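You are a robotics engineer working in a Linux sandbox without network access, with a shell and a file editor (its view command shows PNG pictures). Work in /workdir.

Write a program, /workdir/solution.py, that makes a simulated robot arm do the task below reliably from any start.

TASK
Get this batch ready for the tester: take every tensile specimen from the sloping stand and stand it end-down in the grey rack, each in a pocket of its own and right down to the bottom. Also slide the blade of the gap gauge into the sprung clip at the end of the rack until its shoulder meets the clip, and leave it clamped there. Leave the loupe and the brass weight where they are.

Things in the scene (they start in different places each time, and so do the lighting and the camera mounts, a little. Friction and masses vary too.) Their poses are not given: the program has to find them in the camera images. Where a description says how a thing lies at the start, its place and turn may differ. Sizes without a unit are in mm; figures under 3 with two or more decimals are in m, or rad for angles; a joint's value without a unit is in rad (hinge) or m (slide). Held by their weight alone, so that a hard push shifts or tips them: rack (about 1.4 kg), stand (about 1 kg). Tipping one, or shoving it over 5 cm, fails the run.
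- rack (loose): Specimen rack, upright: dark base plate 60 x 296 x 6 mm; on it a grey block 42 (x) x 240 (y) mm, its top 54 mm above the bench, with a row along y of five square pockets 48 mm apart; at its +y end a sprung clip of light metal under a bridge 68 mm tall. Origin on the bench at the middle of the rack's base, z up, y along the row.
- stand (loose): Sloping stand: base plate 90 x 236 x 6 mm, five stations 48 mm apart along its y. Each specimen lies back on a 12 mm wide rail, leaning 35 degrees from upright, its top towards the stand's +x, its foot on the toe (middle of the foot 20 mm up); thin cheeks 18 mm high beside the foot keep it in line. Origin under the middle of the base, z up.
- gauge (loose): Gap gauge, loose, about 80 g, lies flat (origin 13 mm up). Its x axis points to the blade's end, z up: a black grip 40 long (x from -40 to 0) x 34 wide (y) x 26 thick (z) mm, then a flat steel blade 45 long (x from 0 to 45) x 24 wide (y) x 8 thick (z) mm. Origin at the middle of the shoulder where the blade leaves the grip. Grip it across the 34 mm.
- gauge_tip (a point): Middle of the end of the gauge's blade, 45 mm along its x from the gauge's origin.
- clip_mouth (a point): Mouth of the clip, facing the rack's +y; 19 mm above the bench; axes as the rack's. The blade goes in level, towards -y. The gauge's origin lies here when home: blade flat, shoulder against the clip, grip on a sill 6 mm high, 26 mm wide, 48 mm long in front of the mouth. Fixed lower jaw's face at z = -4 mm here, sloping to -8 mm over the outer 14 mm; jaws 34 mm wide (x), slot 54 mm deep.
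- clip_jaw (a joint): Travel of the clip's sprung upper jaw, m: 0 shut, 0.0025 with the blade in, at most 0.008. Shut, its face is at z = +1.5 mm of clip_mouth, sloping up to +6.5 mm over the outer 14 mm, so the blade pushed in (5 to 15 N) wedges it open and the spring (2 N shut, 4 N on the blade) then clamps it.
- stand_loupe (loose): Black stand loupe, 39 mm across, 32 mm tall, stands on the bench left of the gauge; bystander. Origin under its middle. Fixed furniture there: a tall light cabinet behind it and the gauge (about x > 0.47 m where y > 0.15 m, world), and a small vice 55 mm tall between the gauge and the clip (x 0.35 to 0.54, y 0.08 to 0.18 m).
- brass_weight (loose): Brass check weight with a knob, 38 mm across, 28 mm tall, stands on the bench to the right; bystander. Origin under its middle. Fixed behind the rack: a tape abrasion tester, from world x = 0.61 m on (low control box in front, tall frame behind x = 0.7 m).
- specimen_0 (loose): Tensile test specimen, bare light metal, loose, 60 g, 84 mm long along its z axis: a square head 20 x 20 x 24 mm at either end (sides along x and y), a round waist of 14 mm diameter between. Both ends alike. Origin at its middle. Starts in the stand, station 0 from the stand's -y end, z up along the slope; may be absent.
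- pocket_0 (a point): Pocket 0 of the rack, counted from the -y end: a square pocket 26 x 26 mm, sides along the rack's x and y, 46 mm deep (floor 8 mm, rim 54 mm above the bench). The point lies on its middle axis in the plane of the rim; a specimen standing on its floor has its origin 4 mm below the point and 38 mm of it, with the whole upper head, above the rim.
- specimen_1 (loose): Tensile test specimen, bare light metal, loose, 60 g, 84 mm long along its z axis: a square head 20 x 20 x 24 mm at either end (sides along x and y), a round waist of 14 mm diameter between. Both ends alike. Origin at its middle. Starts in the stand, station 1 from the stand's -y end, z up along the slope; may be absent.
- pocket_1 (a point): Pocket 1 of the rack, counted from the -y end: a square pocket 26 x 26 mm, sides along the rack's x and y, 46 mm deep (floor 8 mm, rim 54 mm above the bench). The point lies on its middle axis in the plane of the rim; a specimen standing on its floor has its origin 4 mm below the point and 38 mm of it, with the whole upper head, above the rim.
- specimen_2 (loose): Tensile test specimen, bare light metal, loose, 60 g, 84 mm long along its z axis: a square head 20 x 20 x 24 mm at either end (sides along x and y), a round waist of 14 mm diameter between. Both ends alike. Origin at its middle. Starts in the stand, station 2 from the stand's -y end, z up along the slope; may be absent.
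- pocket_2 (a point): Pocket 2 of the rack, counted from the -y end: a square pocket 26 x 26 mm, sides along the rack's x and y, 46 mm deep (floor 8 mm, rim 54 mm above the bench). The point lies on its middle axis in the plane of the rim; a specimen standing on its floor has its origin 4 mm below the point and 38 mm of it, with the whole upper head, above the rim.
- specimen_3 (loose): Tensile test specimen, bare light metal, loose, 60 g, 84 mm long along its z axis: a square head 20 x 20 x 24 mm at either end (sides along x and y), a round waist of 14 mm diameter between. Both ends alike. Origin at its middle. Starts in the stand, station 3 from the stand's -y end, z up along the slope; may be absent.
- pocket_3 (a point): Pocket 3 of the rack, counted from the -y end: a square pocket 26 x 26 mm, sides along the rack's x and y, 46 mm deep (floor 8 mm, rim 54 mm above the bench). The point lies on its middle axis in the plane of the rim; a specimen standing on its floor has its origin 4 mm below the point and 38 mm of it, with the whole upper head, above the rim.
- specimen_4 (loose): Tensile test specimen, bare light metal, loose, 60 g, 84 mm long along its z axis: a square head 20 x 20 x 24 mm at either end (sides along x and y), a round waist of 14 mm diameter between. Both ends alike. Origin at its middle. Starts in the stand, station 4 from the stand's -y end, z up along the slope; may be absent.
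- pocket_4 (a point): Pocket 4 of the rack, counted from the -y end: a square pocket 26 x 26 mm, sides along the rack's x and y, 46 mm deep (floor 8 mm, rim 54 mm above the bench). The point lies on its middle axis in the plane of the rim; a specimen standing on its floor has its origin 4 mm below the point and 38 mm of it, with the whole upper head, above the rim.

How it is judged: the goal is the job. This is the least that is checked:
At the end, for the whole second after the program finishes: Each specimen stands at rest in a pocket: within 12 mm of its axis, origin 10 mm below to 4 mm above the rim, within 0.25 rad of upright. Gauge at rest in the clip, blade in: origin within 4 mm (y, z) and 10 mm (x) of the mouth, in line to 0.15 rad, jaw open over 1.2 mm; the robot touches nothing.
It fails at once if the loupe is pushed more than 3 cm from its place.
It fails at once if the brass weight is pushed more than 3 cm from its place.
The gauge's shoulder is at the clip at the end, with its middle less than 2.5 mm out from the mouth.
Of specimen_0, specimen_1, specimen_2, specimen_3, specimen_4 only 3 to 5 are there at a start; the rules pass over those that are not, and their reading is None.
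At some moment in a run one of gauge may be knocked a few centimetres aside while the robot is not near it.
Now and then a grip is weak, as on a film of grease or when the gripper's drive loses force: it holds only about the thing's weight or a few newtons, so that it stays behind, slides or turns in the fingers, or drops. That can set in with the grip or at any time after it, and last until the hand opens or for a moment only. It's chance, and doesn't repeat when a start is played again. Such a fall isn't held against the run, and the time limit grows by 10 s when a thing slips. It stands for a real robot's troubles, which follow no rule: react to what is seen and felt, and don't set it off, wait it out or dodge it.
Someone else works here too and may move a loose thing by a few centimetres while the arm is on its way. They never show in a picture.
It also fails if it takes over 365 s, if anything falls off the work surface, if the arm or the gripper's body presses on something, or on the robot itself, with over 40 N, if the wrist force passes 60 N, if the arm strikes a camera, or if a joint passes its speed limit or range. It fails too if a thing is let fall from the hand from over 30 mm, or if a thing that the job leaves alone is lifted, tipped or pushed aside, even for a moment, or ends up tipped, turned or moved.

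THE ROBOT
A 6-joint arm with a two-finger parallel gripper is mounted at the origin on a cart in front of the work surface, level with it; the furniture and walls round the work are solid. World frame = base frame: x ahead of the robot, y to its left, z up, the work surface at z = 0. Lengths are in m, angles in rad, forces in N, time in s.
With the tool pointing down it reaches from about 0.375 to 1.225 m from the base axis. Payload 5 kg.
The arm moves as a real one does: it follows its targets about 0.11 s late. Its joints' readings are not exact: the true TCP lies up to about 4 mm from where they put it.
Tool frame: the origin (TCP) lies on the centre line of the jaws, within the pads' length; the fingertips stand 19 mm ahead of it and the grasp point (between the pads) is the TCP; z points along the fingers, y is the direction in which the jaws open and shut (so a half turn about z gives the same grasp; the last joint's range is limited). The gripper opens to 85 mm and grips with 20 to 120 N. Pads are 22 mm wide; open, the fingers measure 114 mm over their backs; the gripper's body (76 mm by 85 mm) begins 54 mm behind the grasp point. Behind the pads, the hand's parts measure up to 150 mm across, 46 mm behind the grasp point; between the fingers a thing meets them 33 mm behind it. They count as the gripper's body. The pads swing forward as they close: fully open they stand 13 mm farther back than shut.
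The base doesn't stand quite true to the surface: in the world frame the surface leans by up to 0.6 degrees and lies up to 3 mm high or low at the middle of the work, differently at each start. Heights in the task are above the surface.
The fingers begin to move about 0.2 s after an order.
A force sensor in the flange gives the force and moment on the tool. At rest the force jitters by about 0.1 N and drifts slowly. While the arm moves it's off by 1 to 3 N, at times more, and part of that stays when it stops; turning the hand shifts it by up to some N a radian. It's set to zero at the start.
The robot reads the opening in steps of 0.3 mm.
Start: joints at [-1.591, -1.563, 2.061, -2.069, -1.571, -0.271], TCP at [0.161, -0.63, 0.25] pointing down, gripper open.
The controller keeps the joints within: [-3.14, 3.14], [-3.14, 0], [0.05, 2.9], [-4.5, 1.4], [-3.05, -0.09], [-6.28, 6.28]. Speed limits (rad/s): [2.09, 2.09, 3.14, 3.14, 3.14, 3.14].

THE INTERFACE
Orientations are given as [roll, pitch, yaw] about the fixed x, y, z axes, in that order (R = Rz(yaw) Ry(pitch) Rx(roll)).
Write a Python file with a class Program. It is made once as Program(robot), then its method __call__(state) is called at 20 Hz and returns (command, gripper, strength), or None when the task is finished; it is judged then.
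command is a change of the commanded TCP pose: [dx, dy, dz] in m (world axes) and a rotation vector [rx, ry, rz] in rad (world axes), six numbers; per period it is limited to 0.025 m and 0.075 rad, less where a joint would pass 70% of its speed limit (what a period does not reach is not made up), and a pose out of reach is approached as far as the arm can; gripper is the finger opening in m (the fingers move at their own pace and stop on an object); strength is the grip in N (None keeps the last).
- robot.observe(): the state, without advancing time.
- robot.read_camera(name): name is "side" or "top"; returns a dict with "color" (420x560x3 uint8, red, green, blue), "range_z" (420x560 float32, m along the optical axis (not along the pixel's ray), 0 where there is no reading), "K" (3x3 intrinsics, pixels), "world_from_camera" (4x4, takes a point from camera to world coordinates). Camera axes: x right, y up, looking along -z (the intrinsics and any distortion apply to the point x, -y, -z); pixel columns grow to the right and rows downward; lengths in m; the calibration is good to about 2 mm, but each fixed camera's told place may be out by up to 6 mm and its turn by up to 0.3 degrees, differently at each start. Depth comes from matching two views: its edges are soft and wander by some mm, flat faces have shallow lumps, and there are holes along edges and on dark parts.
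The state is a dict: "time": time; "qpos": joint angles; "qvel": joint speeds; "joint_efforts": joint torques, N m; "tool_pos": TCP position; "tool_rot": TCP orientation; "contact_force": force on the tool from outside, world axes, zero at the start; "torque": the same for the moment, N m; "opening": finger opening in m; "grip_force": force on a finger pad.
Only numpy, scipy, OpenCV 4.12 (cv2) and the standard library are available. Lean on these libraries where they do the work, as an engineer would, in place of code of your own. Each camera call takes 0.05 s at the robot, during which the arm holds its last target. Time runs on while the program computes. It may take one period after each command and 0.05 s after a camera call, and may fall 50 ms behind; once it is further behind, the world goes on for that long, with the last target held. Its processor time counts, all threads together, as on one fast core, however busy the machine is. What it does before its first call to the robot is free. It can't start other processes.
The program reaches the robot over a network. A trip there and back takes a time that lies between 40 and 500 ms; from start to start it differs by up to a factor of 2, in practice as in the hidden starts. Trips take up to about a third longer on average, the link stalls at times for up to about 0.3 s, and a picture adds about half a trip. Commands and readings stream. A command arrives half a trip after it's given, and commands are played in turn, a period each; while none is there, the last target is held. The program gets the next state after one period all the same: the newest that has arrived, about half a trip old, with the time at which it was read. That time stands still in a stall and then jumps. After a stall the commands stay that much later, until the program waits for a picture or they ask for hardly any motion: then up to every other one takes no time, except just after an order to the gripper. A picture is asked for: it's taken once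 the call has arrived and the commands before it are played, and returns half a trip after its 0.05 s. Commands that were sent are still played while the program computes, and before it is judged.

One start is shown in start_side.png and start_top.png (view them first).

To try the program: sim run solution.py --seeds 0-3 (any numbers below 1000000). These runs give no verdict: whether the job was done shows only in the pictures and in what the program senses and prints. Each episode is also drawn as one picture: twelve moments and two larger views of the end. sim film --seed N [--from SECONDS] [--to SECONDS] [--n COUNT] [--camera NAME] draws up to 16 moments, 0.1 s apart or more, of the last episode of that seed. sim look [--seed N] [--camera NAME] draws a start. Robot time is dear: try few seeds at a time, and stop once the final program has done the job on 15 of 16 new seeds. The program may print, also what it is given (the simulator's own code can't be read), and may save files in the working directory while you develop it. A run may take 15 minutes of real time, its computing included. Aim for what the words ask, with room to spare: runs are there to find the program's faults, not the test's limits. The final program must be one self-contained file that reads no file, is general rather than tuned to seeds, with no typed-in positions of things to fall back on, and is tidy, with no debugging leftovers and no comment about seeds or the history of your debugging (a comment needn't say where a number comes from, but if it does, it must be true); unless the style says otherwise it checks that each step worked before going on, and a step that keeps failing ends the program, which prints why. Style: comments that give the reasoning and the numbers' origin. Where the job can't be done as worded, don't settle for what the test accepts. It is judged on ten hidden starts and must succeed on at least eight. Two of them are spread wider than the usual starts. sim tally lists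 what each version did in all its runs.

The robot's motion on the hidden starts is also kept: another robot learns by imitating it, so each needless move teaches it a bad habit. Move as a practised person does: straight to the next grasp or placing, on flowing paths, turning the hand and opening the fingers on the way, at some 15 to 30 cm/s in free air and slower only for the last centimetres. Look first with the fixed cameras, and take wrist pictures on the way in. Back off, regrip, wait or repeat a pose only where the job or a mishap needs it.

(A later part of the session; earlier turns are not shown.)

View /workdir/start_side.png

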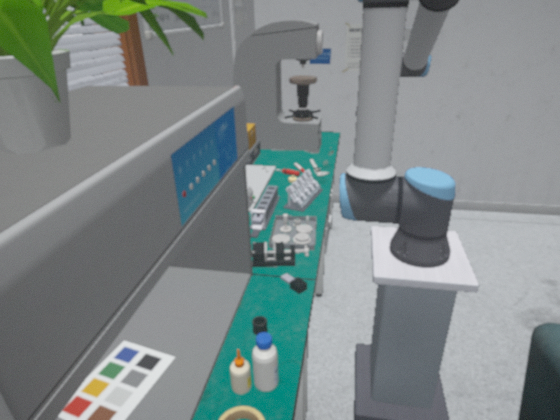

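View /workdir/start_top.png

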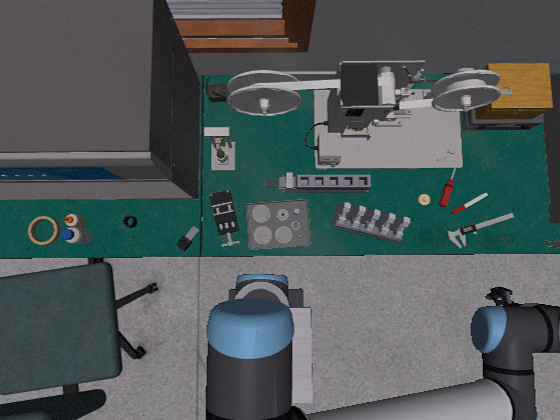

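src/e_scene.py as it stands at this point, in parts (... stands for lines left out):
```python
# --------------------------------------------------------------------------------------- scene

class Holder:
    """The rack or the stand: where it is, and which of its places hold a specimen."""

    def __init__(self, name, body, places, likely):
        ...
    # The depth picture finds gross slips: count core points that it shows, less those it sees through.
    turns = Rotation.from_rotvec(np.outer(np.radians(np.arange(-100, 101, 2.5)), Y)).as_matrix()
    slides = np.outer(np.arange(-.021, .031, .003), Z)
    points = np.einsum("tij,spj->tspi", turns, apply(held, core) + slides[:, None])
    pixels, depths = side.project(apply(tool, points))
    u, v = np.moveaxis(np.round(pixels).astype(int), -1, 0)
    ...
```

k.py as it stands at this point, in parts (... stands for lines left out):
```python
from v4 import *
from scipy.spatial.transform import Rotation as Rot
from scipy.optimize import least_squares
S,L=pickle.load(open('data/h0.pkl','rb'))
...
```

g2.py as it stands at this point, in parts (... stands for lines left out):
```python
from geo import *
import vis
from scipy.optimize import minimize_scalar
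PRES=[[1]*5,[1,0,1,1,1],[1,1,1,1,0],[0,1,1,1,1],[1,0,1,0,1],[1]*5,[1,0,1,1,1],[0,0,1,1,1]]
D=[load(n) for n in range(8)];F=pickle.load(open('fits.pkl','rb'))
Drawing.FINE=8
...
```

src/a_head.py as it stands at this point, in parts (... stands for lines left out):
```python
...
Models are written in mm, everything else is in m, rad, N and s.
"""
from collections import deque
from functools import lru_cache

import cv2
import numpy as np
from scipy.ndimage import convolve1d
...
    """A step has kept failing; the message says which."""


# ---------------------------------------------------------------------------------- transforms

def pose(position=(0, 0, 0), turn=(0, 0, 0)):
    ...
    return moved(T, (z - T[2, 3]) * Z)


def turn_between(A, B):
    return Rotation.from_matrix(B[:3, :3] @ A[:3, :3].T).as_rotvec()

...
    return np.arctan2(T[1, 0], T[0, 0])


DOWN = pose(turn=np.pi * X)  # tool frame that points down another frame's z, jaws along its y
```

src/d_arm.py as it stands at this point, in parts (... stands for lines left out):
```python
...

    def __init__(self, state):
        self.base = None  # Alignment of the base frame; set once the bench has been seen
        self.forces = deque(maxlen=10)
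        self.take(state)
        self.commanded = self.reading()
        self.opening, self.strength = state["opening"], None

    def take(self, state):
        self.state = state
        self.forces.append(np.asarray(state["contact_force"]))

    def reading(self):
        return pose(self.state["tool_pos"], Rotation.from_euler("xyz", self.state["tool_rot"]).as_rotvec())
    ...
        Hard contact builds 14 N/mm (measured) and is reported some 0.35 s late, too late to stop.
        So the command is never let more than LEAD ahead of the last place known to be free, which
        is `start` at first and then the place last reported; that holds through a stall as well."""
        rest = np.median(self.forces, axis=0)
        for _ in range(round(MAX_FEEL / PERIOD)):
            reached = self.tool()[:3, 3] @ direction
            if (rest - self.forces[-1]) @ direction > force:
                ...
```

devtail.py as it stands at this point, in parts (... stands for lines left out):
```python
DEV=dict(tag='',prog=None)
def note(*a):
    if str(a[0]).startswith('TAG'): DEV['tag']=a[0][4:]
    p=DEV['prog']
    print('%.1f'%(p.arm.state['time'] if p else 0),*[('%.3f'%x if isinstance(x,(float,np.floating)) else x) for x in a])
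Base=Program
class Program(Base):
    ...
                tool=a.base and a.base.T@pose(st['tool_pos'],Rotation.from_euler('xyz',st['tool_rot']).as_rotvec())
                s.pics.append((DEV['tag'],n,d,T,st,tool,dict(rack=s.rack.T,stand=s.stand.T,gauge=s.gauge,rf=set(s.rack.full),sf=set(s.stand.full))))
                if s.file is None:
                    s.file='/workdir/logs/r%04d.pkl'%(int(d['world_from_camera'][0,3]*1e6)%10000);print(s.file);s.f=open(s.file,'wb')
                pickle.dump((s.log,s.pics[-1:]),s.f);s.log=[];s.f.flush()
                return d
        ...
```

```bash
cd /workdir; cat > a5.py <<'E'
from lib import *
L,P=load('1016');r=P[0];p=Picture('top',r[2]);p.T=p.levelling()@p.T;info=P[2][6]
for name,sh,T in(('rack',empty_rack(),info['rack']),('stand',Shape().add(empty_stand()),info['stand'])):
    if name=='stand':
        for s in STATIONS: sh.add(SPECIMEN,s)
    d=Drawing(p,sh,T);z=p.depth[d.window];bench=np.median(z[d.solid==0])
    Q=p.points(np.ones_like(z,bool),np.ones_like(z),d.corner);bench=(p.T[2,3]/(p.T[2,3]-Q[:,2])).reshape(z.shape)
    e=(d.solid*d.depth+(1-d.solid)*bench).astype(np.float32);m=(z>0)&grown(d.solid>0,2)
    for s in(.3,.6,.8,1,1.3,1.6): x=(z-cv2.GaussianBlur(e,(0,0),s))[m]*1e3;print(name,s,x.mean().round(1),x.std().round(1),np.percentile(x,[1,99]))
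E
python3 a5.py
python3 - <<'E'
s=open('src/c_vision.py').read()
s=s.replace("        self.K = np.asarray(data[\"K\"])\n","        self.blanked = np.zeros(self.depth.shape, bool)  # pixels that fits are to leave out\n        self.K = np.asarray(data[\"K\"])\n")
s=s.replace("| grown(drawing.unknown, 2)","| grown(drawing.unknown, 2) | picture.blanked[drawing.window]")
s=s.replace("        self.misfit = -np.log(self.weight).mean() if len(target) else np.inf\n","""        self.misfit = -np.log(self.weight).mean() if len(target) else np.inf
        without = 1 + ((seen - self.behind)[self.used] ** 2).mean(1) / self.OUTLIER ** 2
        self.gain = np.log(without * self.weight).sum()  # over the same pixels with no shape in them
""")
s=s.replace("""        variance = (.7 * MM) ** 2
        self.covariance[:3, :3] += variance * np.eye(3)
""","""        variance = (.7 * MM) ** 2
        self.covariance[:3, :3] += variance * np.diag([1, 0, 1])
""").replace("""that vary over the bench, so that the newest look, which is the nearest, counts most.\"\"\"""","""that vary over the bench, so that the newest look, which is the nearest, counts most. That
        goes for x and z: the side camera looks along y and must not be let to wear it away.\"\"\"""")
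open('src/c_vision.py','w').write(s)
E
cat > src/e_scene.py <<'E'
# --------------------------------------------------------------------------------------- scene

# Misfits of right poses are 0.2 to 0.5 from the top and up to 0.6 from the side, with its clutter.
GOOD_FIT = {"top": .6, "side": .8}


class Holder:
    """The rack or the stand: where it is, and which of its places hold a specimen."""

    def __init__(self, name, body, places, likely):
        self.name, self.body, self.places = name, body, places
        self.T, self.full = None, set(likely)
        self.finder = Finder(self.shape(), np.arange(-.6, .61, .05))

    def shape(self):
        shape = Shape().add(self.body)
        for i in self.full:
            shape.add(SPECIMEN, self.places[i])
        return shape

    def place(self, i):
        return self.T @ self.places[i]

    def count(self, top, T):
        """Bring `full` up to date, for the places that the picture shows."""
        for i, place in enumerate(self.places):
            # Measured: within 10 mm with a specimen there, over 35 mm without.
            gap = depth_gap(top, HEAD, T @ place)
            note("   gap", self.name, i, gap * 1e3)
            if abs(gap) < .014:
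                self.full.add(i)
            elif gap > -.08:  # nothing but the arm is that much higher
                self.full.discard(i)

    def locate(self, top, layers):
        """Find it in a top picture and count its specimens. False if it is not seen well."""
        T = self.finder.find(layers, self.T)
        if T is None:
            return False
        T, before = refine(top, self.shape(), T, ON_BENCH, (2, 1)).T, set(self.full)
        self.count(top, T)
        match = refine(top, self.shape(), T, ON_BENCH, (1, 0))
        note("locate", self.name, match.T[:2, 3] * 1e3, yaw_of(match.T), match.misfit, match.visible, self.full)
        if match.misfit > GOOD_FIT["top"] or match.visible < .6:
            self.full = before
            return False
        self.T = match.T
        return True


def in_place(side, shape, T):
    """Whether the side camera still sees a thing where it is taken to be. At rest fits stay within
    2 mm; a shift of 2 cm shows as 8 mm even along the line of sight."""
    match = refine(side, shape, T, side.across(T), (1.5, 0))
    note("   in_place", (match.T - T)[:3, 3] * 1e3, match.misfit, match.visible)
    return match.visible < .25 or (distance(match.T, T) < 3 * MM and match.misfit < GOOD_FIT["side"])


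def gauge_out(top, rack):
    """How far the gauge's shoulder is out from the clip's mouth; None unless the blade is clamped."""
    body = rack.shape()
    outs = np.arange(-.003, .030, .001)
    misfits = [Match(top, Shape().add(body).add(GAUGE, HOME @ pose(-out * X)), rack.T).gain for out in outs]
    out = outs[np.argmax(misfits)]
    T = rack.T @ HOME @ pose(-out * X)
    gap = depth_gap(top, GAUGE_TOP, T)
    drawing = Drawing(top, GAUGE_TOP, T)
    shade = np.median(top.color[drawing.window][drawing.solid > .95, 1])
    note("gauge out", out * 1e3, gap * 1e3, shade, np.round(misfits[:8]))
    return out if abs(gap) < .008 and out < outs[-1] else None


def hang_by_depth(side, tool, held, core):
    """Roughly how a thing lies in the hand that was gripped as `held`. The pads leave it free to
    turn about their normal and to slide. Each such pose scores the points of the thing's core
    that the depth picture shows, less those it sees through."""
    turns = Rotation.from_rotvec(np.outer(np.radians(np.arange(-100, 101, 2.5)), Y))
    slides = np.outer(np.arange(-.021, .031, .003), tool[:3, :3].T @ -Z * (1, 0, 1))
    points = np.einsum("tij,spj->tspi", turns.as_matrix(), apply(held, core) + slides[:, None])
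    pixels, depths = side.project(apply(tool, points))
    u, v = np.moveaxis(np.round(pixels).astype(int), -1, 0)
    seen = side.depth[v.clip(0, side.depth.shape[0] - 1), u.clip(0, side.depth.shape[1] - 1)]
    gap = seen - (depths - .01)  # the core lies about 1 cm under the surface
    counts = (seen > 0) & ((abs(points[..., 0]) > .014) | (points[..., 2] > .02))  # clear of the fingers
    score = cv2.GaussianBlur((counts * ((abs(gap) < .025) * 1. - (gap > .035))).sum(-1), (0, 0), 1)
    turn, slide = np.unravel_index(score.argmax(), score.shape)
    note("   depth score", score.max(), score[40, 7], (turn - 40) * 2.5, (slide - 7) * 3)
    return pose(turn=turns[turn].as_rotvec()) @ pose(slides[slide]) @ held, score.max() - score[40, 7]


def specimen_hang(side, backdrop, tool, opening, held):
    """How a specimen lies in the hand: found by depth, then fitted to the colour picture."""
    hand = Drawing(side, hand_shape(opening), tool)
    side.blanked[hand.window] = grown(hand.solid > .3, 1)
    freedoms = np.array([np.r_[-Z, 0, 0, 0], np.r_[0, 0, 0, tool[:3, 1]]])
    fits = []
    for guess in held, hang_by_depth(side, tool, held, SPECIMEN_CORE)[0]:
        match = refine(side, Shape().add(SPECIMEN, guess), tool, freedoms, (1, 0), backdrop)
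        fits.append((match.gain, inverse(tool) @ match.T @ guess))
    nominal = Match(side, SPECIMEN, tool @ held, backdrop=backdrop).gain
    side.blanked[:] = False
    note("   hang", nominal, *[(round(float(g), 1), ((apply(tool @ T, FOOT) - apply(tool @ held, FOOT)) * 1e3).round(1)) for g, T in fits])
    gain, T = max(fits, key=lambda fit: fit[0])
    return T, gain - nominal


class Bench:
    """The bench as a depth picture without the loose things, to tell what has come to lie on it."""
    SOFTNESS = 1.  # of the depth camera's edges, in pixels: fitted

    def __init__(self, top, things):
        self.bare = spread(top.depth, top.depth > 0, 1.5)
        rays = top.points(np.ones_like(top.blanked), np.ones_like(self.bare)) - top.T[:3, 3]
        plane = (-top.T[2, 3] / rays[:, 2]).reshape(self.bare.shape)
        for shape, T in things:
            drawing = Drawing(top, shape, T)
            np.copyto(self.bare[drawing.window], plane[drawing.window], where=grown(drawing.solid > 0, 4))

    def with_things(self, top, things):
        depth = self.bare.copy()
        for shape, T in things:
            drawing = Drawing(top, shape, T)
            part = depth[drawing.window]
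            part += drawing.solid * np.minimum(drawing.depth - part, 0)
        return depth

    def find_stray(self, top, things, shape, middle):
        """The pose of a fallen thing whose length is along its z, or None. It may lie anyhow, also
        on others, so its pose is searched for by how much of the depth picture it explains."""
        expected = self.with_things(top, things)
        known = top.depth > 0

        def unexplained(depth, window):
            error = (top.depth[window] - cv2.GaussianBlur(depth, (0, 0), self.SOFTNESS))[known[window]]
            return np.log1p((error / .007) ** 2).sum()

        def to_pose(p):  # a step of 1 is 1 cm or 0.2 rad
            return pose(p[:3] * .01, .2 * p[3] * Z) @ pose(turn=.2 * p[4] * Y) @ pose(-middle)

        def cost(p):
            drawing = Drawing(top, shape, to_pose(p), margin=3)
            part = expected[drawing.window]
            sunk = max(0, -apply(to_pose(p), shape.corners)[..., 2].min())
            return (unexplained(part + drawing.solid * np.minimum(drawing.depth - part, 0), drawing.window)
                    - unexplained(part, drawing.window) + (sunk / MM) ** 2)

        rise = np.where(known, cv2.GaussianBlur(expected, (0, 0), self.SOFTNESS) - top.depth, 0)
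        points = top.points(np.ones_like(known))
        rise *= (in_area(points) & (points[:, 2] < .15) & (points[:, 2] > 0)).reshape(known.shape)
        rise = cv2.GaussianBlur(rise.clip(-.01, .02).astype(np.float32), (0, 0), 1.5)
        count, labels, stats, _ = cv2.connectedComponentsWithStats((rise > .008).astype(np.uint8))
        best = (-STRAY_EVIDENCE, None)
        for label in 1 + np.argsort(-stats[1:, cv2.CC_STAT_AREA])[:3]:
            blob = top.points((labels == label) & known)
            if len(blob) < 15:
                continue
            crest = np.r_[blob[:, :2].mean(0), np.percentile(blob[:, 2], 70)]
            starts = [np.r_[(crest - (.008 + .034 * np.cos(lean) ** 4) * Z) / .01, yaw / .2, lean / .2]
                      for yaw in np.radians(np.arange(0, 360, 20)) for lean in np.radians([0, 35, 65, 90])]
            for start in sorted(starts, key=cost)[:3]:
                simplex = start + np.r_[np.zeros((1, 5)), np.diag([1, 1, .6, 1, 1])]
                fit = minimize(cost, start, method="Nelder-Mead",
                               options=dict(initial_simplex=simplex, xatol=.05, fatol=.5, maxfev=250))
                note("   stray", len(blob), fit.fun, fit.x[:3] * 10, np.degrees(fit.x[3:] * .2), fit.nfev)
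                if fit.fun < best[0]:
                    best = fit.fun, to_pose(fit.x)
        if best[1] is None:
            return None
        # Colour is sharper than depth, unless clutter leads it astray.
        match = refine(top, shape, best[1], ON_BENCH, (1, 0))
        note("   stray colour", (match.T - best[1])[:3, 3] * 1e3, turn_between(best[1], match.T)[2], match.misfit)
        near = distance(match.T, best[1]) < 5 * MM and norm(turn_between(match.T, best[1])) < .2
        return match.T if near else best[1]


class Heights:
    """Heights of all that a top picture shows in front of the robot, to keep the hand clear of."""
    ORIGIN, SIZE = np.array([.2, -.8]), (200, 360)

    def __init__(self, top, leave_out=None):
        depth = cv2.medianBlur(spread(top.depth, top.depth > 0, 1.5), 3)
        keep = np.ones(depth.shape, bool)
        if leave_out:
            drawing = Drawing(top, *leave_out)
            keep[drawing.window] = ~grown(drawing.solid > 0, 1)
        points = top.points(keep, depth)
        points = points[(points[:, 2] < .15) | (points[:, 0] > .48)]  # higher and nearer is the arm itself
        self.map = np.zeros(self.SIZE, np.float32)
        np.maximum.at(self.map, self.cells(points), np.where(points[:, 2] > .007, points[:, 2], 0))  # less is noise
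        self.map = cv2.morphologyEx(self.map, cv2.MORPH_CLOSE, np.ones((2, 2)))

    def cells(self, points):
        return tuple(np.round((points[:, :2] - self.ORIGIN) / CELL).astype(int).clip(0, np.subtract(self.SIZE, 1)).T)

    def clear(self, tool, opening, fingers=True):
        """Whether the hand is free of things in this pose, and the arm can take it up."""
        points = hand_outline(opening)
        points = apply(tool, points if fingers else points[points[:, 2] < -.045])
        wrist = apply(tool, -.271 * Z)  # where the last two joint axes cross
        return norm(wrist[:2]) > .39 and (points[:, 2] - self.map[self.cells(points)]).min() > MM

    def free_spot(self, near):
        """The nearest place where a specimen can lie along y with room for the hand, or None."""
        free = cv2.dilate(self.map, np.ones((20, 36))) < .012
        spots = self.ORIGIN + CELL * np.argwhere(free)
        spots = spots[(spots[:, 0] > .39) & (spots[:, 0] < .57) & (abs(spots[:, 1]) < .55) & (norm(spots, axis=1) > .5)]
        return spots[norm(spots - near, axis=1).argmin()] if len(spots) else None


E
python3 - <<'E'
s=open('src/b_models.py').read()
s=s.replace('''

def empty_rack''','''GAUGE_TOP = Shape().box("grip", (-34, -6), (-11, 11), (12, 13))  # the middle of it, clear of soft edges
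FOOT = -HALF_LENGTH * Z
SPECIMEN_CORE = np.outer(np.arange(-.040, .041, .004), Z)
GAUGE_CORE = np.array([(x, y, 0) for x in np.arange(-.036, .043, .004) for y in (-.006, .006)])


def empty_rack''',1)
s+='''@lru_cache
def hand_outline(opening):
    """Points over the outside of the hand and wrist, for clearance checks. The finger model is
    slimmer than the fingers, so the task's figures are added: pads to the tips, body 76 x 85."""
    y, tip = opening / 2 / MM, finger_swing(opening)[1]
    shape = Shape().add(hand_shape(opening)).box("body", (-38, 38), (-43, 43), (-110, -54))
    shape.rod("wrist", 60, (-330, -200))
    for side in (-1, 1):
        shape.box("pad", (-11, 11), (side * y, side * (y + 7.5)), (tip - 37, tip))
    a, b = shape.corners, np.roll(shape.corners, 1, axis=1)
    return np.unique(np.concatenate([a + share * (b - a) for share in (0, .33, .67)]).reshape(-1, 3).round(3), axis=0)


'''
open('src/b_models.py','w').write(s)
s=open('src/a_head.py').read()
s=s.replace("from scipy.spatial","from scipy.optimize import minimize\nfrom scipy.spatial")
s=s.replace('''# ---------------------------------------------------------------------------------- transforms''','''class Mishap(Exception):
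    """A step went wrong. The hand is open, and the scene needs a fresh look."""


# ---------------------------------------------------------------------------------- transforms''')
s=s.replace("def turn_between","""def at_point(T, position):
    return moved(T, position - T[:3, 3])


def turn_between""")
s=s.replace("DOWN = pose","FLIP = pose(turn=np.pi * Z)\nDOWN = pose")
open('src/a_head.py','w').write(s)
s=open('src/c_vision.py').read()
s=s.replace("        return best[1], np.sqrt(best[0])","        note('   find', np.sqrt(best[0]) * 1e3)\n        return best[1]").replace("Best pose and its RMS error in m, over the whole map or within 12 cm of a pose.","The best pose, over the whole map or within 12 cm of a pose; None if too little is seen.")
open('src/c_vision.py','w').write(s)
s=open('src/e_scene.py').read()
s=s.replace('''"side": .8}
''','''"side": .8}
STRAY_EVIDENCE = 60
''')
open('src/e_scene.py','w').write(s)
E
cat > src/f_task.py <<'E'
# ---------------------------------------------------------------------------------------- task

SPECIMEN_WIDTH, GAUGE_WIDTH = .020, .034
SPECIMEN_GRIP = pose(.032 * Z) @ DOWN  # the pads cover the upper head; the tips stay 9 mm over the rim
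GAUGE_GRIP = pose((-.017, 0, .010)) @ DOWN  # the tips stay 5 mm over the bench and 6 mm from the clip
SPECIMEN_OPENING = .034  # 7 mm clear of the head, and about as much of the neighbours
GAUGE_OPENING = .048
CARRY = .185  # TCP height at which a hanging specimen clears the others, 95 mm tall, by 15 mm
GAUGE_CARRY = .105  # the gauge clears the vice, 55 mm tall, by 27 mm
CORNER = np.array([.41, .11])  # a way through here keeps the wrist off the cabinet's corner
# Where the arm leaves the top camera a clear view: of everything, and of all but the gauge's start.
LOOKOUT_RIGHT, LOOKOUT_LEFT = np.array([.30, -.58, .22]), np.array([.39, .12, .17])
RUN_UP = .057  # from the gauge's shoulder to the mouth at the start of the stroke; the sill is 48 mm
# Sideways shifts to try when a specimen meets the rim; y first, as the side camera is blind to it.
RIM_SEARCH = np.array([(0, 0), (0, 2.5), (0, -2.5), (2.5, 0), (-2.5, 0), (3, 3), (-3, -3), (3, -3), (-3, 3),
                       (0, 5.5), (0, -5.5), (5.5, 0), (-5.5, 0)]) * MM
MAX_MISHAPS = 6  # in a row, with no thing put in its place


class Program:
    def __init__(self, robot):
        self.robot = robot
        self.rack = Holder("rack", empty_rack(), POCKETS, [])
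        self.stand = Holder("stand", empty_stand(), STATIONS, range(5))
        self.gauge_finder = Finder(Shape().add(GAUGE, FLAT), np.arange(-np.pi, np.pi, .17))
        self.gauge = self.gauge_out = None  # its pose, and its distance from home if it is in the clip
        self.total = self.stray = None  # number of specimens, and the pose of a fallen one
        self.arm = self.side_camera = self.bench = self.overview = self.heights = self.backdrop = None
        self.level = np.eye(4)
        self.sighted = set()  # cameras that have seen the hand
        self.rim_shift = np.zeros(2)
        self.way_out = []  # legs that clear the hand; the next move begins with them
        self.job = self.work()

    def __call__(self, state):
        if self.arm is None:
            self.arm = Arm(state)
        self.arm.take(state)
        try:
            return next(self.job, None)
        except GiveUp as reason:
            print("Stopped:", reason)
            return None

    def work(self):
        self.first_look()
        mishaps, progress = 0, 0
        while True:
            try:
                if self.stray is not None:
                    yield from self.rack_stray()
                elif self.stand.full:
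                    yield from self.rack_from_stand(min(self.stand.full))
                elif self.gauge_out is None or self.gauge_out > 1.5 * MM:
                    yield from self.clamp_gauge()
                elif len(self.rack.full) < self.total:
                    raise Mishap("a specimen is nowhere to be seen")
                else:
                    print(f"Done: {self.total} specimens in the rack, the gauge in the clip.")
                    return
            except Mishap as reason:
                print(f"At {self.arm.state['time']:.0f} s: {reason}")
                mishaps = 1 if len(self.rack.full) > progress else mishaps + 1
                progress = max(progress, len(self.rack.full))
                if mishaps > MAX_MISHAPS:
                    yield from self.go((at_height(self.arm.target(), CARRY), TRAVEL))
                    raise GiveUp(f"{reason}, after {MAX_MISHAPS} other mishaps in a row")
                yield from self.survey(LOOKOUT_RIGHT)

    # ---- looking

    def look(self, name):
        data = self.robot.read_camera(name)
        self.arm.take(self.robot.observe())
        return Picture(name, data, self.level if name == "top" else self.side_camera.T)

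    def halt_and_look(self, name):
        yield from self.arm.pause(.15)  # the arm runs 0.11 s behind its commands
        return self.look(name)

    def things(self):
        found = [(self.stand.shape(), self.stand.T), (self.rack.shape(), self.rack.T)]
        return found if self.gauge is None else found + [(GAUGE, self.gauge)]

    def first_look(self):
        """Set up the frames and find everything, while the arm is still out of the way."""
        top, side_data = self.look("top"), self.robot.read_camera("side")
        self.level, side_level = top.levelling(), Picture("side", side_data).levelling()
        top.T = self.level @ top.T
        side = Picture("side", side_data, side_level)
        # The spreads follow the task's error bounds; levelling has fixed the cameras' height and tilt.
        # Both cameras see the bench's lean against the base, each with its own error.
        lean = (turn_between(np.eye(4), self.level) + turn_between(np.eye(4), side_level)) / 2
        self.arm.base = Alignment(pose(MIDDLE, lean) @ pose(-MIDDLE), (.006, .006, .003), (.002, .002, .003))
        self.side_camera = Alignment(side_level, (.006, .006, .002), (.002, .002, .004))
        layers = top.bench_map()
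        for holder in self.stand, self.rack:
            if not holder.locate(top, layers):
                raise GiveUp(f"cannot find the {holder.name}")
        self.total = len(self.stand.full)
        self.find_gauge(top, layers)
        for shape, T in self.things():
            freedoms = side.across(T)
            match = refine(side, shape, T, freedoms)
            note("register", (match.T - T)[:3, 3] * 1e3, match.misfit)
            if match.misfit < GOOD_FIT["side"]:
                side.T = self.side_camera.update(T[:3, 3], freedoms, (T - match.T)[:3, 3]) @ side.T
        self.bench, self.overview, self.backdrop = Bench(top, self.things()), top, side
        self.heights = Heights(top)

    def find_gauge(self, picture, layers):
        """Look for the gauge lying flat on the bench."""
        T, self.gauge = self.gauge_finder.find(layers, self.gauge), None
        if T is not None:
            match = refine(picture, GAUGE, T @ FLAT, ON_BENCH)
            gap = depth_gap(picture, GAUGE, match.T)
            note("gauge", picture.name, match.T[:2, 3] * 1e3, yaw_of(match.T), match.misfit, match.visible, gap * 1e3, match.gain)
            if match.misfit < GOOD_FIT[picture.name] and match.visible > .7 and abs(gap) < .012:
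                self.gauge = match.T

    def survey(self, lookout):
        """Draw the arm aside and take stock of everything from above."""
        here = self.arm.target()
        upright = pose(lookout, yaw_of(here) * Z) @ DOWN
        if not self.way_out:
            self.way_out = [(at_height(here, max(here[2, 3], CARRY)), TRAVEL)]
        yield from self.go((upright, TRAVEL))
        note("TAG survey")
        for _ in range(3):
            top = yield from self.halt_and_look("top")
            layers = top.bench_map()
            lost = [holder.name for holder in (self.rack, self.stand) if not holder.locate(top, layers)]
            if not lost:
                break
        else:
            raise GiveUp(f"cannot find the {lost[0]} any more")
        self.overview, self.heights = top, Heights(top)
        self.gauge_out = gauge_out(top, self.rack)
        if self.gauge_out is not None:
            self.gauge = self.rack.T @ HOME @ pose(-self.gauge_out * X)
        else:
            self.gauge = None
            self.find_gauge(top, layers)
        if self.gauge is None:
            along_z = pose(turn=-np.pi / 2 * Y)
            T = self.bench.find_stray(top, self.things(), Shape().add(GAUGE, along_z), np.zeros(3))
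            self.gauge = None if T is None else T @ along_z
        self.stray = None
        if len(self.rack.full) + len(self.stand.full) < self.total:
            self.stray = self.bench.find_stray(top, self.things(), SPECIMEN, np.zeros(3))

    def opening(self):
        return round(max(self.arm.state["opening"], 0), 3)

    def sight_hand(self, picture):
        """Correct the base's pose by where a camera sees the hand."""
        T = self.arm.tool()
        freedoms = picture.across(T)
        first = picture.name not in self.sighted
        match = refine(picture, hand_shape(self.opening()), T, freedoms, (2, 1, 0) if first else (1, 0))
        note("hand", picture.name, (match.T - T)[:3, 3] * 1e3, match.misfit, match.visible)
        # From above the wrist hides all but the fingers, which are a third of the model.
        enough = .15 if picture.name == "top" else .55
        if match.visible > enough and match.misfit < GOOD_FIT["side"] and distance(match.T, T) < (.025 if first else .006):
            self.arm.base.update(T[:3, 3], freedoms, (match.T - T)[:3, 3])
            self.sighted.add(picture.name)

    def still_there(self, side, holder, top=None):
        """Check that the rack or the stand has not been moved, and find it anew if it has.
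        False if the arm hides too much of it for that."""
        if in_place(side, holder.shape(), holder.T):
            return True
        top = top or self.look("top")
        return holder.locate(top, top.bench_map()) and in_place(side, holder.shape(), holder.T)

    # ---- moving and gripping

    def go(self, *legs, stop=None):
        """Travel: out of where the hand is, round the cabinet if need be, and through the legs."""
        path, self.way_out = list(self.way_out), []
        for goal, speed in legs:
            last = path[-1][0] if path else self.arm.target()
            if min(last[1, 3], goal[1, 3]) < CORNER[1] < max(last[1, 3], goal[1, 3]) - .04:
                share = (CORNER[1] - last[1, 3]) / (goal[1, 3] - last[1, 3])
                via = moved(last, share * (goal - last)[:3, 3], share * turn_between(last, goal))
                via[0, 3], via[2, 3] = min(via[0, 3], CORNER[0]), max(via[2, 3], GAUGE_CARRY)
                path.append((via, speed))
            path.append((goal, speed))
        return (yield from self.arm.move(*path, stop=stop))

    def nearer_turn(self, grasp):
        """Of a grasp and its half turn, the one that turns the hand less, without winding it up."""
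        def cost(T):
            turn = turn_between(self.arm.target(), T)
            return norm(turn) + 3 * (abs(self.arm.state["qpos"][5] - turn[2]) > 2.8)
        return min(grasp, grasp @ FLIP, key=cost)

    def reach_in(self, grasp, *before):
        """The last centimetres to a grasp, given up if the hand runs into something."""
        arm = self.arm
        if not (yield from arm.move(*before, (grasp, NEAR), stop=lambda: norm(arm.jolt()) > 12)):
            self.way_out = [(grasp @ pose(-.06 * Z), NEAR), (at_height(grasp @ pose(-.06 * Z), CARRY), TRAVEL)]
            raise Mishap("the hand ran into something")

    def grip(self, width, strength, opening):
        arm = self.arm
        arm.opening, arm.strength = 0, strength
        yield from arm.wait(lambda: arm.state["grip_force"] > WEAK or arm.state["opening"] < width - .008)
        arm.weakest = np.inf
        note("gripped", arm.state["opening"] * 1e3, arm.state["grip_force"])
        if abs(arm.state["opening"] - width) > .004:
            yield from self.let_go(opening)
            raise Mishap("the fingers did not close on the thing")

    def let_go(self, opening):
        arm = self.arm
        arm.opening, before = opening, arm.state["opening"]
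        yield from arm.wait(lambda: arm.state["opening"] > min(before + .003, opening - MM))

    def lost(self, width):
        return self.arm.state["opening"] < width - .004

    def pick_up(self, grasp, width, strength, opening, *legs):
        """Grip, and carry through the legs. A grip that turns weak while the thing has hardly left
        its place is renewed on the spot. False if the thing is lost on the way."""
        arm = self.arm

        def renew():
            return arm.weakest < WEAK and distance(arm.target(), grasp) < .025

        for _ in range(4):
            yield from self.grip(width, strength, opening)
            if (yield from self.go(*legs, stop=lambda: renew() or self.lost(width))):
                return True
            if not renew():
                return False
            print(f"At {arm.state['time']:.0f} s: weak grip, gripping again")
            yield from self.let_go(opening)
            yield from self.reach_in(grasp)
        raise Mishap("the grip stays weak")

    # ---- specimens

    def rack_from_stand(self, station):
        arm = self.arm
        note("TAG fetch", station)
        arm.opening = SPECIMEN_OPENING
        from_above = "top" not in self.sighted
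        for _ in range(3):
            grasp = self.nearer_turn(self.stand.place(station) @ SPECIMEN_GRIP)
            grip = inverse(self.stand.place(station)) @ grasp
            # While the hand has 0.35 rad still to turn, the forearm does not hide it from above.
            yield from self.go((moved(grasp @ pose(-.05 * Z), turn=-.35 * from_above * Z), TRAVEL))
            top = None
            if from_above:
                top = yield from self.halt_and_look("top")
                self.sight_hand(top)
            side = self.look("side") if from_above else (yield from self.halt_and_look("side"))
            self.sight_hand(side)
            self.backdrop = side
            if len(self.sighted) < 2:
                raise Mishap("the cameras cannot make out the hand")
            if not all(self.still_there(side, holder, top) for holder in (self.stand, self.rack)):
                raise Mishap("the rack or the stand has been moved")
            if top:
                self.stand.count(top, self.stand.T)
            if station not in self.stand.full:
                raise Mishap("the specimen has left its station")

            # Straight out along the rail until the foot is above the neighbours, then across.
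            grasp = self.stand.place(station) @ grip
            yield from self.reach_in(grasp, (grasp @ pose(-.037 * Z), NEAR))
            pocket = min(set(range(5)) - self.rack.full)
            over = at_height(self.rack.place(pocket) @ grip, CARRY)
            self.stand.full.discard(station)
            note("TAG carry")
            if (yield from self.pick_up(grasp, SPECIMEN_WIDTH, 20, SPECIMEN_OPENING, (grasp @ pose(-.025 * Z), NEAR),
                                        (grasp @ pose(-.125 * Z), TRAVEL), (over, TRAVEL))):
                yield from self.stand_in_pocket(pocket, inverse(grip))
                return
            # Lost while still over its rail, it has most likely slid back: look before drawing away.
            arm.opening, from_above = SPECIMEN_OPENING, True
            if abs((inverse(grasp) @ arm.tool())[1, 3]) > .005:
                break
            print(f"At {arm.state['time']:.0f} s: the specimen stayed behind")
        raise Mishap("a specimen slipped out of the fingers")

    def seats(self, pocket, held):
        """Tool poses, free of things, that stand the held specimen in a pocket, least turn first.
        The jaws stay along the row: if the hand has to lean, it then leans across it."""
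        seats = [self.rack.place(pocket) @ turn @ inverse(held) for turn in (np.eye(4), FLIP)]
        seats = [T for T in seats if T[2, 2] < -.97 or all(
            self.heights.clear(at_height(T, z), SPECIMEN_WIDTH, fingers=False) for z in (T[2, 3], CARRY))]
        return sorted(seats, key=lambda T: norm(turn_between(self.arm.target(), T)))

    def stand_in_pocket(self, pocket, held):
        """From above the pocket, with `held` the specimen's pose in the tool frame."""
        arm = self.arm
        doubt = 1.5 * MM if distance(held, inverse(SPECIMEN_GRIP)) < MM else 4 * MM  # in the foot's height

        def check_held():
            if self.lost(SPECIMEN_WIDTH):
                arm.opening = SPECIMEN_OPENING
                raise Mishap("a specimen slipped out of the fingers")

        misses = 0
        for _ in range(len(RIM_SEARCH) + 4):
            note("TAG inhand", arm.weakest)
            side = yield from self.halt_and_look("side")
            check_held()
            if arm.tool()[2, 2] < -.97:
                self.sight_hand(side)
            if not self.still_there(side, self.rack):
                yield from self.survey_holding()
                pocket = min(set(range(5)) - self.rack.full)
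                yield from self.go((at_height(self.rack.place(pocket) @ inverse(held), CARRY), TRAVEL))
                continue
            seen, evidence = specimen_hang(side, self.backdrop, arm.tool(), self.opening(), held)
            slip = norm(apply(seen, FOOT) - apply(held, FOOT))
            if slip > 3 * MM and evidence > SLIP_EVIDENCE * (.3 if arm.weakest < WEAK or doubt > 2 * MM else 1):
                print(f"At {arm.state['time']:.0f} s: the specimen's foot is {slip / MM:.0f} mm off in the hand")
                held, doubt = seen, 4 * MM
            seats = self.seats(pocket, held)
            if not seats:
                yield from self.lay_down(held)
                raise Mishap("the specimen cannot be stood up from this grip")
            if norm(turn_between(arm.target(), seats[0])) > .1:  # it may swing as the hand turns: look again
                yield from self.go((at_height(seats[0], CARRY), NEAR))
                continue

            shift = self.rim_shift + RIM_SEARCH[misses]
            seat = moved(seats[0], self.rack.T[:3, :2] @ shift)
            note("TAG insert")
            if (yield from self.lower_into_pocket(seat, doubt)):
                if doubt < 2 * MM:
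                    self.rim_shift = shift
                self.rack.full.add(pocket)
                yield from self.let_go(SPECIMEN_OPENING)
                clear = seat @ pose(-.045 * Z)
                self.way_out = [(clear, TRAVEL)] if doubt < 2 * MM else [(clear, NEAR), (at_height(clear, CARRY), TRAVEL)]
                return
            print(f"At {arm.state['time']:.0f} s: the specimen did not go in")
            yield from arm.move((at_height(seat, CARRY), TRAVEL / 2))
            misses += 1
            if misses == len(RIM_SEARCH):
                break
        check_held()
        yield from self.lay_down(held)
        raise Mishap("the specimen will not go into its pocket")

    def survey_holding(self):
        """Find the rack again with a specimen in the hand, which is therefore not a stray."""
        self.total -= 1
        yield from self.survey(LOOKOUT_RIGHT)
        self.total += 1

    def lower_into_pocket(self, seat, doubt):
        """Down past the rim by feel, then to the floor. False if the rim is in the way."""
        arm = self.arm
        rim = seat[2, 3] + RIM - FLOOR
        above = at_height(seat, min(arm.target()[2, 3], rim + .035))
        weakest = arm.weakest

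        def trouble():
            return arm.jolt()[2] > 8 or (arm.weakest < WEAK < weakest)

        if not (yield from arm.move((above, TRAVEL / 2), (at_height(seat, rim + doubt + .006), TRAVEL / 2),
                                    (at_height(seat, rim + doubt), CREEP), stop=lambda: arm.jolt()[2] > 8)):
            return False
        if (yield from arm.feel(-Z, -rim - doubt, -rim + doubt + .5 * MM, 3.5)):
            return False
        # The fingertips must stay above the rim even if the specimen has slid up between them.
        tips = apply(seat, [(-.011, 0, .019), (.011, 0, .019)])[:, 2].min()
        low = seat[2, 3] + max(0, RIM + .003 - tips)
        if doubt < 2 * MM and arm.weakest > WEAK:
            # Heights are good to 1.3 mm (measured), so it is let go just short of the hard floor.
            if (yield from arm.move((at_height(seat, low + .007), NEAR), (at_height(seat, low + doubt), CREEP), stop=trouble)):
                return True
            yield from arm.move((moved(arm.tool(), MM * Z), NEAR))
            yield from arm.pause(.5)
        # One that has slipped may hang lower than it seems, so the floor is felt for.
        start = min(low + .022, arm.target()[2, 3])
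        yield from arm.move((at_height(seat, start), NEAR))
        yield from arm.feel(-Z, -start, -low, 3.5)
        return True

    def stray_grasps(self, T, leans):
        """Grasps of a fallen specimen's heads that are free of things, as (tool pose, pose of the
        specimen in the tool frame). The hand leans from the specimen's axis by one of `leans`."""
        heights = Heights(self.overview, (SPECIMEN, T))
        ends = [T, T @ pose(turn=np.pi * Y)]
        if abs(T[2, 2]) > .95:  # upright, so that either pair of sides will do
            ends += [end @ pose(turn=np.pi / 2 * Z) for end in ends]
        for opening, lean, end, sign in product((SPECIMEN_OPENING, .028), np.radians(leans), ends, (-1, 1)):
            grasp = end @ pose(.030 * Z, sign * lean * Y) @ DOWN
            if grasp[2, 2] < -.55:
                # Drawn back until the pads' corners are 3 mm above what the head lies on.
                tips = apply(grasp, [(-.011, 0, .019), (.011, 0, .019)])[:, 2].min()
                back = max(0, apply(end, .030 * Z)[2] - .007 - tips) * min(1, 1.5 * np.hypot(*end[:2, 2]))
                grasp = self.nearer_turn(moved(grasp, back * Z))
                if all(heights.clear(grasp @ pose(-d * Z), opening) for d in (0, .015, .03, .06)):
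                    yield grasp, inverse(grasp) @ end, opening

    def way_is_clear(self, A, B):
        turn, shift = turn_between(A, B), (B - A)[:3, 3]
        return all(self.heights.clear(moved(A, share * shift, share * turn), SPECIMEN_WIDTH, fingers=False)
                   for share in np.linspace(0, 1, 8))

    def stray_plan(self, T):
        """A grasp and a pocket that go together; failing that, a grasp just to lay it elsewhere."""
        for grasp, held, opening in self.stray_grasps(T, (0, 15, 30, 40, 50)):
            for pocket in sorted(set(range(5)) - self.rack.full):
                for seat in self.seats(pocket, held):
                    if self.way_is_clear(at_height(grasp, CARRY), at_height(seat, CARRY)):
                        return grasp, held, opening, pocket, seat
        for grasp, held, opening in self.stray_grasps(T, (90, 75, 105, 60, 45, 30, 0)):
            return grasp, held, opening, None, None
        return None

    def rack_stray(self):
        arm = self.arm
        note("TAG stray")
        plan, self.stray = self.stray_plan(self.stray), None
        if plan is None:
            print("The fallen specimen is out of the fingers' reach for now")
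            return
        grasp, held, arm.opening, pocket, seat = plan
        note("plan", grasp[:3, 3] * 1e3, grasp[:3, 2], pocket)
        hover = grasp @ pose(-.05 * Z)
        yield from self.go((at_height(hover, CARRY), TRAVEL), (hover, TRAVEL / 2), (grasp @ pose(-.03 * Z), NEAR))
        # Its pose is less sure than in the stand, so the fingers feel their way down.
        along = grasp[:3, 2]
        end = grasp[:3, 3] @ along
        if (yield from arm.feel(along, end - .03, end - LEAD, 5)) and arm.tool()[:3, 3] @ along < end - .008:
            self.way_out = [(hover, NEAR), (at_height(hover, CARRY), TRAVEL)]
            raise Mishap("the fingers could not get round the fallen specimen")
        grasp, held = arm.target(), inverse(arm.target()) @ grasp @ held
        legs = [(moved(grasp, .03 * Z), NEAR), (at_height(grasp, CARRY), TRAVEL)]
        if seat is not None:
            legs.append((at_height(seat, CARRY), TRAVEL))
        if not (yield from self.pick_up(grasp, SPECIMEN_WIDTH, 30, arm.opening, *legs)):
            arm.opening = SPECIMEN_OPENING
            raise Mishap("a specimen slipped out of the fingers")
        if seat is None:
            yield from self.lay_down(held)
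        else:
            yield from self.stand_in_pocket(pocket, held)
        if len(self.rack.full) + len(self.stand.full) < self.total:
            yield from self.survey(LOOKOUT_RIGHT)

    def lay_down(self, held):
        """Lay the held specimen on a free patch of bench, along y, to be gripped afresh."""
        arm = self.arm
        note("TAG lay")
        spot = self.heights.free_spot(arm.target()[:2, 3])
        if spot is None:
            raise GiveUp("there is no room to lay a specimen down")
        # As level as a hand that leans by 50 degrees at most can hold it.
        lying = [pose((*spot, .010 + .04 * np.sin(rise)), yaw * Z) @ pose(turn=(np.pi / 2 - rise) * Y) @ turn @ inverse(held)
                 for rise in np.radians([0, 15, 30, 45]) for yaw in (-np.pi / 2, np.pi / 2) for turn in (np.eye(4), FLIP)]
        down = next(T for T in lying if T[2, 2] < -.64)
        yield from self.go((at_height(down, CARRY), TRAVEL), (moved(down, .015 * Z), TRAVEL / 2))
        yield from arm.feel(-Z, -down[2, 3] - .015, -down[2, 3] - LEAD - MM, 3.5)
        yield from self.let_go(SPECIMEN_OPENING)

    # ---- gauge

    def at_clip(self, grip, out, up=0.):
        return self.rack.T @ HOME @ pose((-out, 0, up)) @ grip

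    def gauge_grasp(self):
        """From straight above, or leaning back if the wrist would come near the cabinet."""
        T = self.gauge if self.gauge[2, 2] > 0 else self.gauge @ pose(turn=np.pi * X)
        heights = Heights(self.overview, (GAUGE, self.gauge)) if T[2, 3] > .02 else self.heights
        for lean in 0, -.12, -.24, .12, .24:
            grasp = self.nearer_turn(T @ GAUGE_GRIP @ pose(turn=-lean * Y))
            if heights.clear(grasp, GAUGE_OPENING, fingers=False):
                break
        else:
            grasp = self.nearer_turn(T @ GAUGE_GRIP)
        return grasp, inverse(T) @ grasp

    def clamp_gauge(self):
        arm = self.arm
        note("TAG gauge")
        if self.gauge is None:
            raise Mishap("the gauge is nowhere to be seen")
        grasp, grip = self.gauge_grasp()
        height = max(arm.target()[2, 3], .135)  # the fingertips pass over the racked specimens
        self.way_out = [(at_height(arm.target(), height), TRAVEL)] if arm.target()[2, 3] < height else self.way_out
        approach = at_height(grasp, max(GAUGE_CARRY, grasp[2, 3] + .06))
        yield from self.go((approach, TRAVEL), (moved(grasp, .05 * Z), TRAVEL / 2))
        arm.opening = GAUGE_OPENING
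        side = yield from self.halt_and_look("side")
        self.sight_hand(side)
        away = distance(self.gauge, self.rack.T @ HOME)
        if away > .12 and self.gauge[2, 3] < .015 and not in_place(side, GAUGE, self.gauge):
            self.find_gauge(side, side.bench_map())
            if self.gauge is None:
                raise Mishap("the gauge has been moved")
            grasp, grip = self.gauge_grasp()
        yield from self.reach_in(grasp, (moved(grasp, .04 * Z), NEAR * 1.5))

        if self.gauge_out is not None:
            yield from self.grip(GAUGE_WIDTH, 40, GAUGE_OPENING)
            yield from arm.move((self.at_clip(grip, -OVERRUN, MM), CREEP), stop=lambda: arm.weakest < WEAK)
        else:
            yield from self.bring_gauge(grasp, grip, away)
            yield from self.stroke(grip)
        yield from self.let_go(GAUGE_OPENING)
        self.way_out = [(moved(arm.target(), .07 * Z), TRAVEL)]
        yield from self.survey(LOOKOUT_LEFT)
        if self.gauge_out is None or self.gauge_out > 1.5 * MM:
            self.gauge_tries += 1
            print(f"At {arm.state['time']:.0f} s: the gauge is not home")
            if self.gauge_tries > MAX_MISHAPS:
                raise GiveUp("the gauge will not go home in the clip")

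    gauge_tries = 0

    def bring_gauge(self, grasp, grip, away):
        """Carry the gauge to the start of the stroke and touch it down on the bench there."""
        arm = self.arm
        start = self.at_clip(grip, RUN_UP, FLAT[2, 3] - HOME[2, 3])
        if away > .1:
            legs = [(moved(grasp, .025 * Z), NEAR), (at_height(grasp, max(GAUGE_CARRY, grasp[2, 3] + .04)), TRAVEL),
                    (at_height(start, GAUGE_CARRY - .015), TRAVEL)]
        else:  # the blade may be in the mouth, so it is drawn out before it is lifted far
            legs = [(moved(grasp, .002 * Z), CREEP), (at_height(start, grasp[2, 3] + .012), NEAR)]
        askew = away < RUN_UP - .007 or self.gauge[2, 3] > .015
        note("TAG gcarry")
        self.gauge = None
        if not (yield from self.pick_up(grasp, GAUGE_WIDTH, 40, GAUGE_OPENING, *legs)):
            arm.opening = GAUGE_OPENING
            raise Mishap("the gauge slipped out of the fingers")
        held = inverse(grip)
        if away > .1:
            note("TAG ingauge", arm.weakest)
            side = yield from self.halt_and_look("side")
            askew |= not self.still_there(side, self.rack)
            seen, evidence = hang_by_depth(side, arm.tool(), held, GAUGE_CORE)
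            if evidence > 8:
                held, askew = seen, True
            start = self.at_clip(grip, RUN_UP, FLAT[2, 3] - HOME[2, 3])

        # The blade must meet the clip's throat at the right height to about 1 mm, finer than the
        # cameras give over this distance. The bench, 6 mm below the sill, is the reference.
        doubt = .004
        if askew or arm.weakest < WEAK:
            doubt += .02 + start[2, 3] - (start[2, 3] + apply(start @ held, GAUGE.corners)[..., 2].min())
        top = min(start[2, 3] + doubt, arm.target()[2, 3])
        yield from arm.move((at_height(start, top + .008), TRAVEL / 2), (at_height(start, top), CREEP))
        touched = yield from arm.feel(-Z, -top, -start[2, 3] + .0035, 3.5)
        error = arm.tool()[2, 3] - start[2, 3]
        note("TAG touch", touched, error * 1e3, arm.weakest)
        if askew or arm.weakest < WEAK or not touched or error > .004:
            yield from self.let_go(GAUGE_OPENING)
            self.way_out = [(moved(arm.target(), .07 * Z), TRAVEL)]
            raise Mishap("the gauge does not sit true in the hand, and was put down")
        self.sill = error

    def stroke(self, grip):
        """Push the blade in. The rack slides at 2.5 to 4 N (measured), about what it takes to wedge
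        the jaw open, so a slow push only shoves it along. Its inertia holds it for a brisk one:
        the wedge takes up to 10 mJ more than friction bears, and 1.6 kg at 0.16 m/s is 20 mJ."""
        arm = self.arm
        up = self.sill + 1.2 * MM
        yield from arm.move((self.at_clip(grip, RUN_UP - MM, up), CREEP))
        f0, trace = arm.forces[-1], []

        def rec():
            H = self.rack.T @ HOME
            trace.append(np.r_[(inverse(H) @ arm.tool() @ inverse(grip))[0, 3] * 1e3, (arm.forces[-1] - f0) @ H[:3, :3]])
            return arm.weakest < WEAK
        yield from arm.move((self.at_clip(grip, .012, up), BRISK), (self.at_clip(grip, -OVERRUN, up - .5 * MM), CREEP), stop=rec)
        yield from arm.wait(rec, .35)
        print(np.array(trace).T.round(1))


BRISK, OVERRUN, SLIP_EVIDENCE = .16, .003, 20
E
python3 - <<'E'
s=open('src/d_arm.py').read()
s=s.replace("        self.forces = deque(maxlen=10)\n","        self.forces = deque(maxlen=10)\n        self.weakest = np.inf  # least pad force since the last grip\n")
s=s.replace("        self.state = state\n","        self.state = state\n        self.weakest = min(self.weakest, state[\"grip_force\"])\n")
s=s.replace("BLEND =","WEAK = 12.  # N on a pad; a sound grip reads over 20, a failing one falls to 2 or 3\nBLEND =")
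s=s.replace("        rest = np.median(self.forces, axis=0)\n","        rest = np.median(list(self.forces)[-5:], axis=0)\n")
open('src/d_arm.py','w').write(s)
s=open('src/a_head.py').read()
s=s.replace("from functools import lru_cache\n","from functools import lru_cache\nfrom itertools import product\n")
open('src/a_head.py','w').write(s)
s=open('devtail.py').read()
s=s.replace("s.file='/workdir/logs/r%04d.pkl'%(int(d['world_from_camera'][0,3]*1e6)%10000)","s.file='/workdir/logs/r%04d_%d.pkl'%(int(d['world_from_camera'][0,3]*1e6)%10000,VER)").replace("DEV=dict","VER=@VER@\nDEV=dict")
s=s.replace("    p=DEV['prog']\n    print(","    p=DEV['prog']\n    (fprint if str(a[0]).startswith(' ') or str(a[0]).startswith('TAG') or a[0] in ('register','hand','gripped') else print)(")
s=s.replace("def note(","""import builtins
def fprint(*a):
    p=DEV['prog']
    if p and p.file:
        with open(p.file[:-3]+'txt','a') as f: builtins.print(*a,file=f)
def print(*a):
    builtins.print(*a);fprint(*a)
def note(""").replace("VER);print(","VER);builtins.print(")
open('devtail.py','w').write(s)
E
cat > mk.sh <<'E'
v=$(( $(cat ver 2>/dev/null || echo 0) + 1 )); echo $v > ver
cat src/*.py devtail.py $1 | sed "s/@VER@/$v/" > dev.py; cat src/*.py libtail.py > lib.py
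E
sh mk.sh; sim run dev.py --seeds 2,3,6
```

```text
rack 0.3 0.6 8.3 [-21.5  27.2]
rack 0.6 0.6 6.8 [-18.1  21.4]
rack 0.8 0.6 6.3 [-17.7  19.2]
rack 1 0.6 6.2 [-16.8  17.3]
rack 1.3 0.6 6.5 [-16.1  17.7]
rack 1.6 0.5 7.2 [-16.9  18.2]
stand 0.3 0.5 8.9 [-25.9  28.2]
stand 0.6 0.6 7.1 [-20.5  21.9]
stand 0.8 0.6 6.5 [-18.4  19.5]
stand 1 0.7 6.3 [-17.1  17.9]
stand 1.3 0.7 6.6 [-19.2  17.6]
stand 1.6 0.6 7.4 [-21.7  19.4]
seed 2: stopped at 39.78 s: the force at the wrist passed 60 N (39.78 s, 1.55 s of it while the program computed)
  peaks (forces smoothed over 0.04 s; joint_speed as a share of its limit): {'wrist_N': 65.2, 'joint_speed': 0.58}; upsets: ['rack was moved 19 mm at 3.4 s']
  printed:
    /workdir/logs/r9305_1.pkl
    0.3 locate stand [ 421.77 -327.61] -0.171 0.251 1.000 {0, 2, 4}
    0.3 locate rack [ 547.05 -306.16] -0.066 0.228 1.000 set()
    0.3 gauge top [421.96 383.58] 0.203 0.281 1.000 1.472 568.080
    4.2 locate rack [ 563.69 -315.47] -0.067 0.275 0.936 set()
    At 24 s: weak grip, gripping again
    At 27 s: the specimen's foot is 28 mm off in the hand
    At 28 s: the specimen's foot is 16 mm off in the hand
    At 30 s: the specimen's foot is 18 mm off in the hand
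    At 31 s: the specimen's foot is 18 mm off in the hand
    At 32 s: the specimen's foot is 19 mm off in the hand
    At 33 s: the specimen's foot is 20 mm off in the hand
    At 34 s: the specimen's foot is 20 mm off in the hand
    At 35 s: the specimen's foot is 20 mm off in the hand
    At 36 s: the specimen's foot is 20 mm off in the hand
seed 3: ran (50.17 s, 1.72 s of it while the program computed)
  peaks (forces smoothed over 0.04 s; joint_speed as a share of its limit): {'wrist_N': 44.17, 'joint_speed': 0.31}; upsets: ['rack was moved 25 mm at 3.0 s', 'gauge knocked at 47.8 s']
  printed:
    /workdir/logs/r3245_1.pkl
    0.2 locate stand [ 411.48 -342.62] -0.125 0.260 1.000 {0, 1, 2, 3}
    0.2 locate rack [ 552.11 -228.78] 0.015 0.309 1.000 set()
    0.2 gauge top [408.86 324.54] -0.246 0.284 1.000 -0.183 587.432
    3.8 locate rack [ 539.69 -207.38] 0.013 0.348 1.000 set()
    [[-56.3 -56.2 -56.1 -56.1 -56.  -56.  -55.6 -54.5 -52.2 -48.2 -42.6 -38.4 -30.5 -24.  -17.7 -13.6 -11.5  -8.7  -6.6  -4.9  -3.4  -1.9  -0.6   0.6   1.3   1.9   2.4   2.5   2.6]
     [  0.   -0.6   0.   -0.    0.3  -0.5  -0.2  -0.7  -0.9  -2.   -0.8  -2.1  -6.8   0.3  -0.3  -0.3  -0.9  -1.   -1.2  -1.   -0.6  -1.2  -0.4  -4.7  -1.9  -2.6  -2.5  -2.6  -2.6]
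     [  0.    0.8   0.3   0.4   0.4   0.4   0.4   0.4  -0.5  -0.    0.4   1.    0.4   0.6   0.8   0.5   1.    0.2   0.2  -0.1   0.2   0.4  -0.    0.9   0.7   0.9   0.9   0.5   0.5]
     [  0.    0.1  -0.1   0.1   0.5   0.1   0.1  -0.2   0.    0.9   1.1  -3.6  -3.7  -4.6  -4.9  -4.2  -4.3  -4.3  -3.9  -3.9  -3.6  -4.2  -3.7  -3.9  -3.7  -3.7  -3.8  -4.1  -4.2]]
    48.4 locate rack [ 539.79 -210.51] 0.010 0.488 1.000 {0, 1, 2, 3}
    48.4 locate stand [ 411.62 -342.74] -0.126 0.227 1.000 set()
    48.4 gauge out 1.000 2.278 50.000 [3852. 3867. 3869. 3883. 3893. 3885. 3871. 3858.]
    Done: 4 specimens in the rack, the gauge in the clip.
seed 6: stopped at 42.01 s: the arm or the gripper's body pressed on something with over 40 N (arm wrist2 on light_booth_c3) (42.01 s, 1.25 s of it while the program computed)
  peaks (forces smoothed over 0.04 s; joint_speed as a share of its limit): {'wrist_N': 2.39, 'joint_speed': 0.33}; upsets: ['gauge knocked at 8.1 s']
  printed:
    /workdir/logs/r8563_1.pkl
    0.3 locate stand [ 415.82 -380.27] -0.058 0.212 1.000 {0, 2, 3, 4}
    0.3 locate rack [ 555.88 -229.88] -0.017 0.185 1.000 set()
    0.3 gauge top [400.95 360.01] -0.220 0.157 1.000 1.135 527.200
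    40.5 gauge side [527.85 447.06] -1.686 0.121 1.000 6.018 511.439
seed 2 drawn, picture: /workdir/pics/film_25_2.png
seed 3 drawn, picture: /workdir/pics/film_25_3.png
seed 6 drawn, picture: /workdir/pics/film_25_6.png
3 run
```

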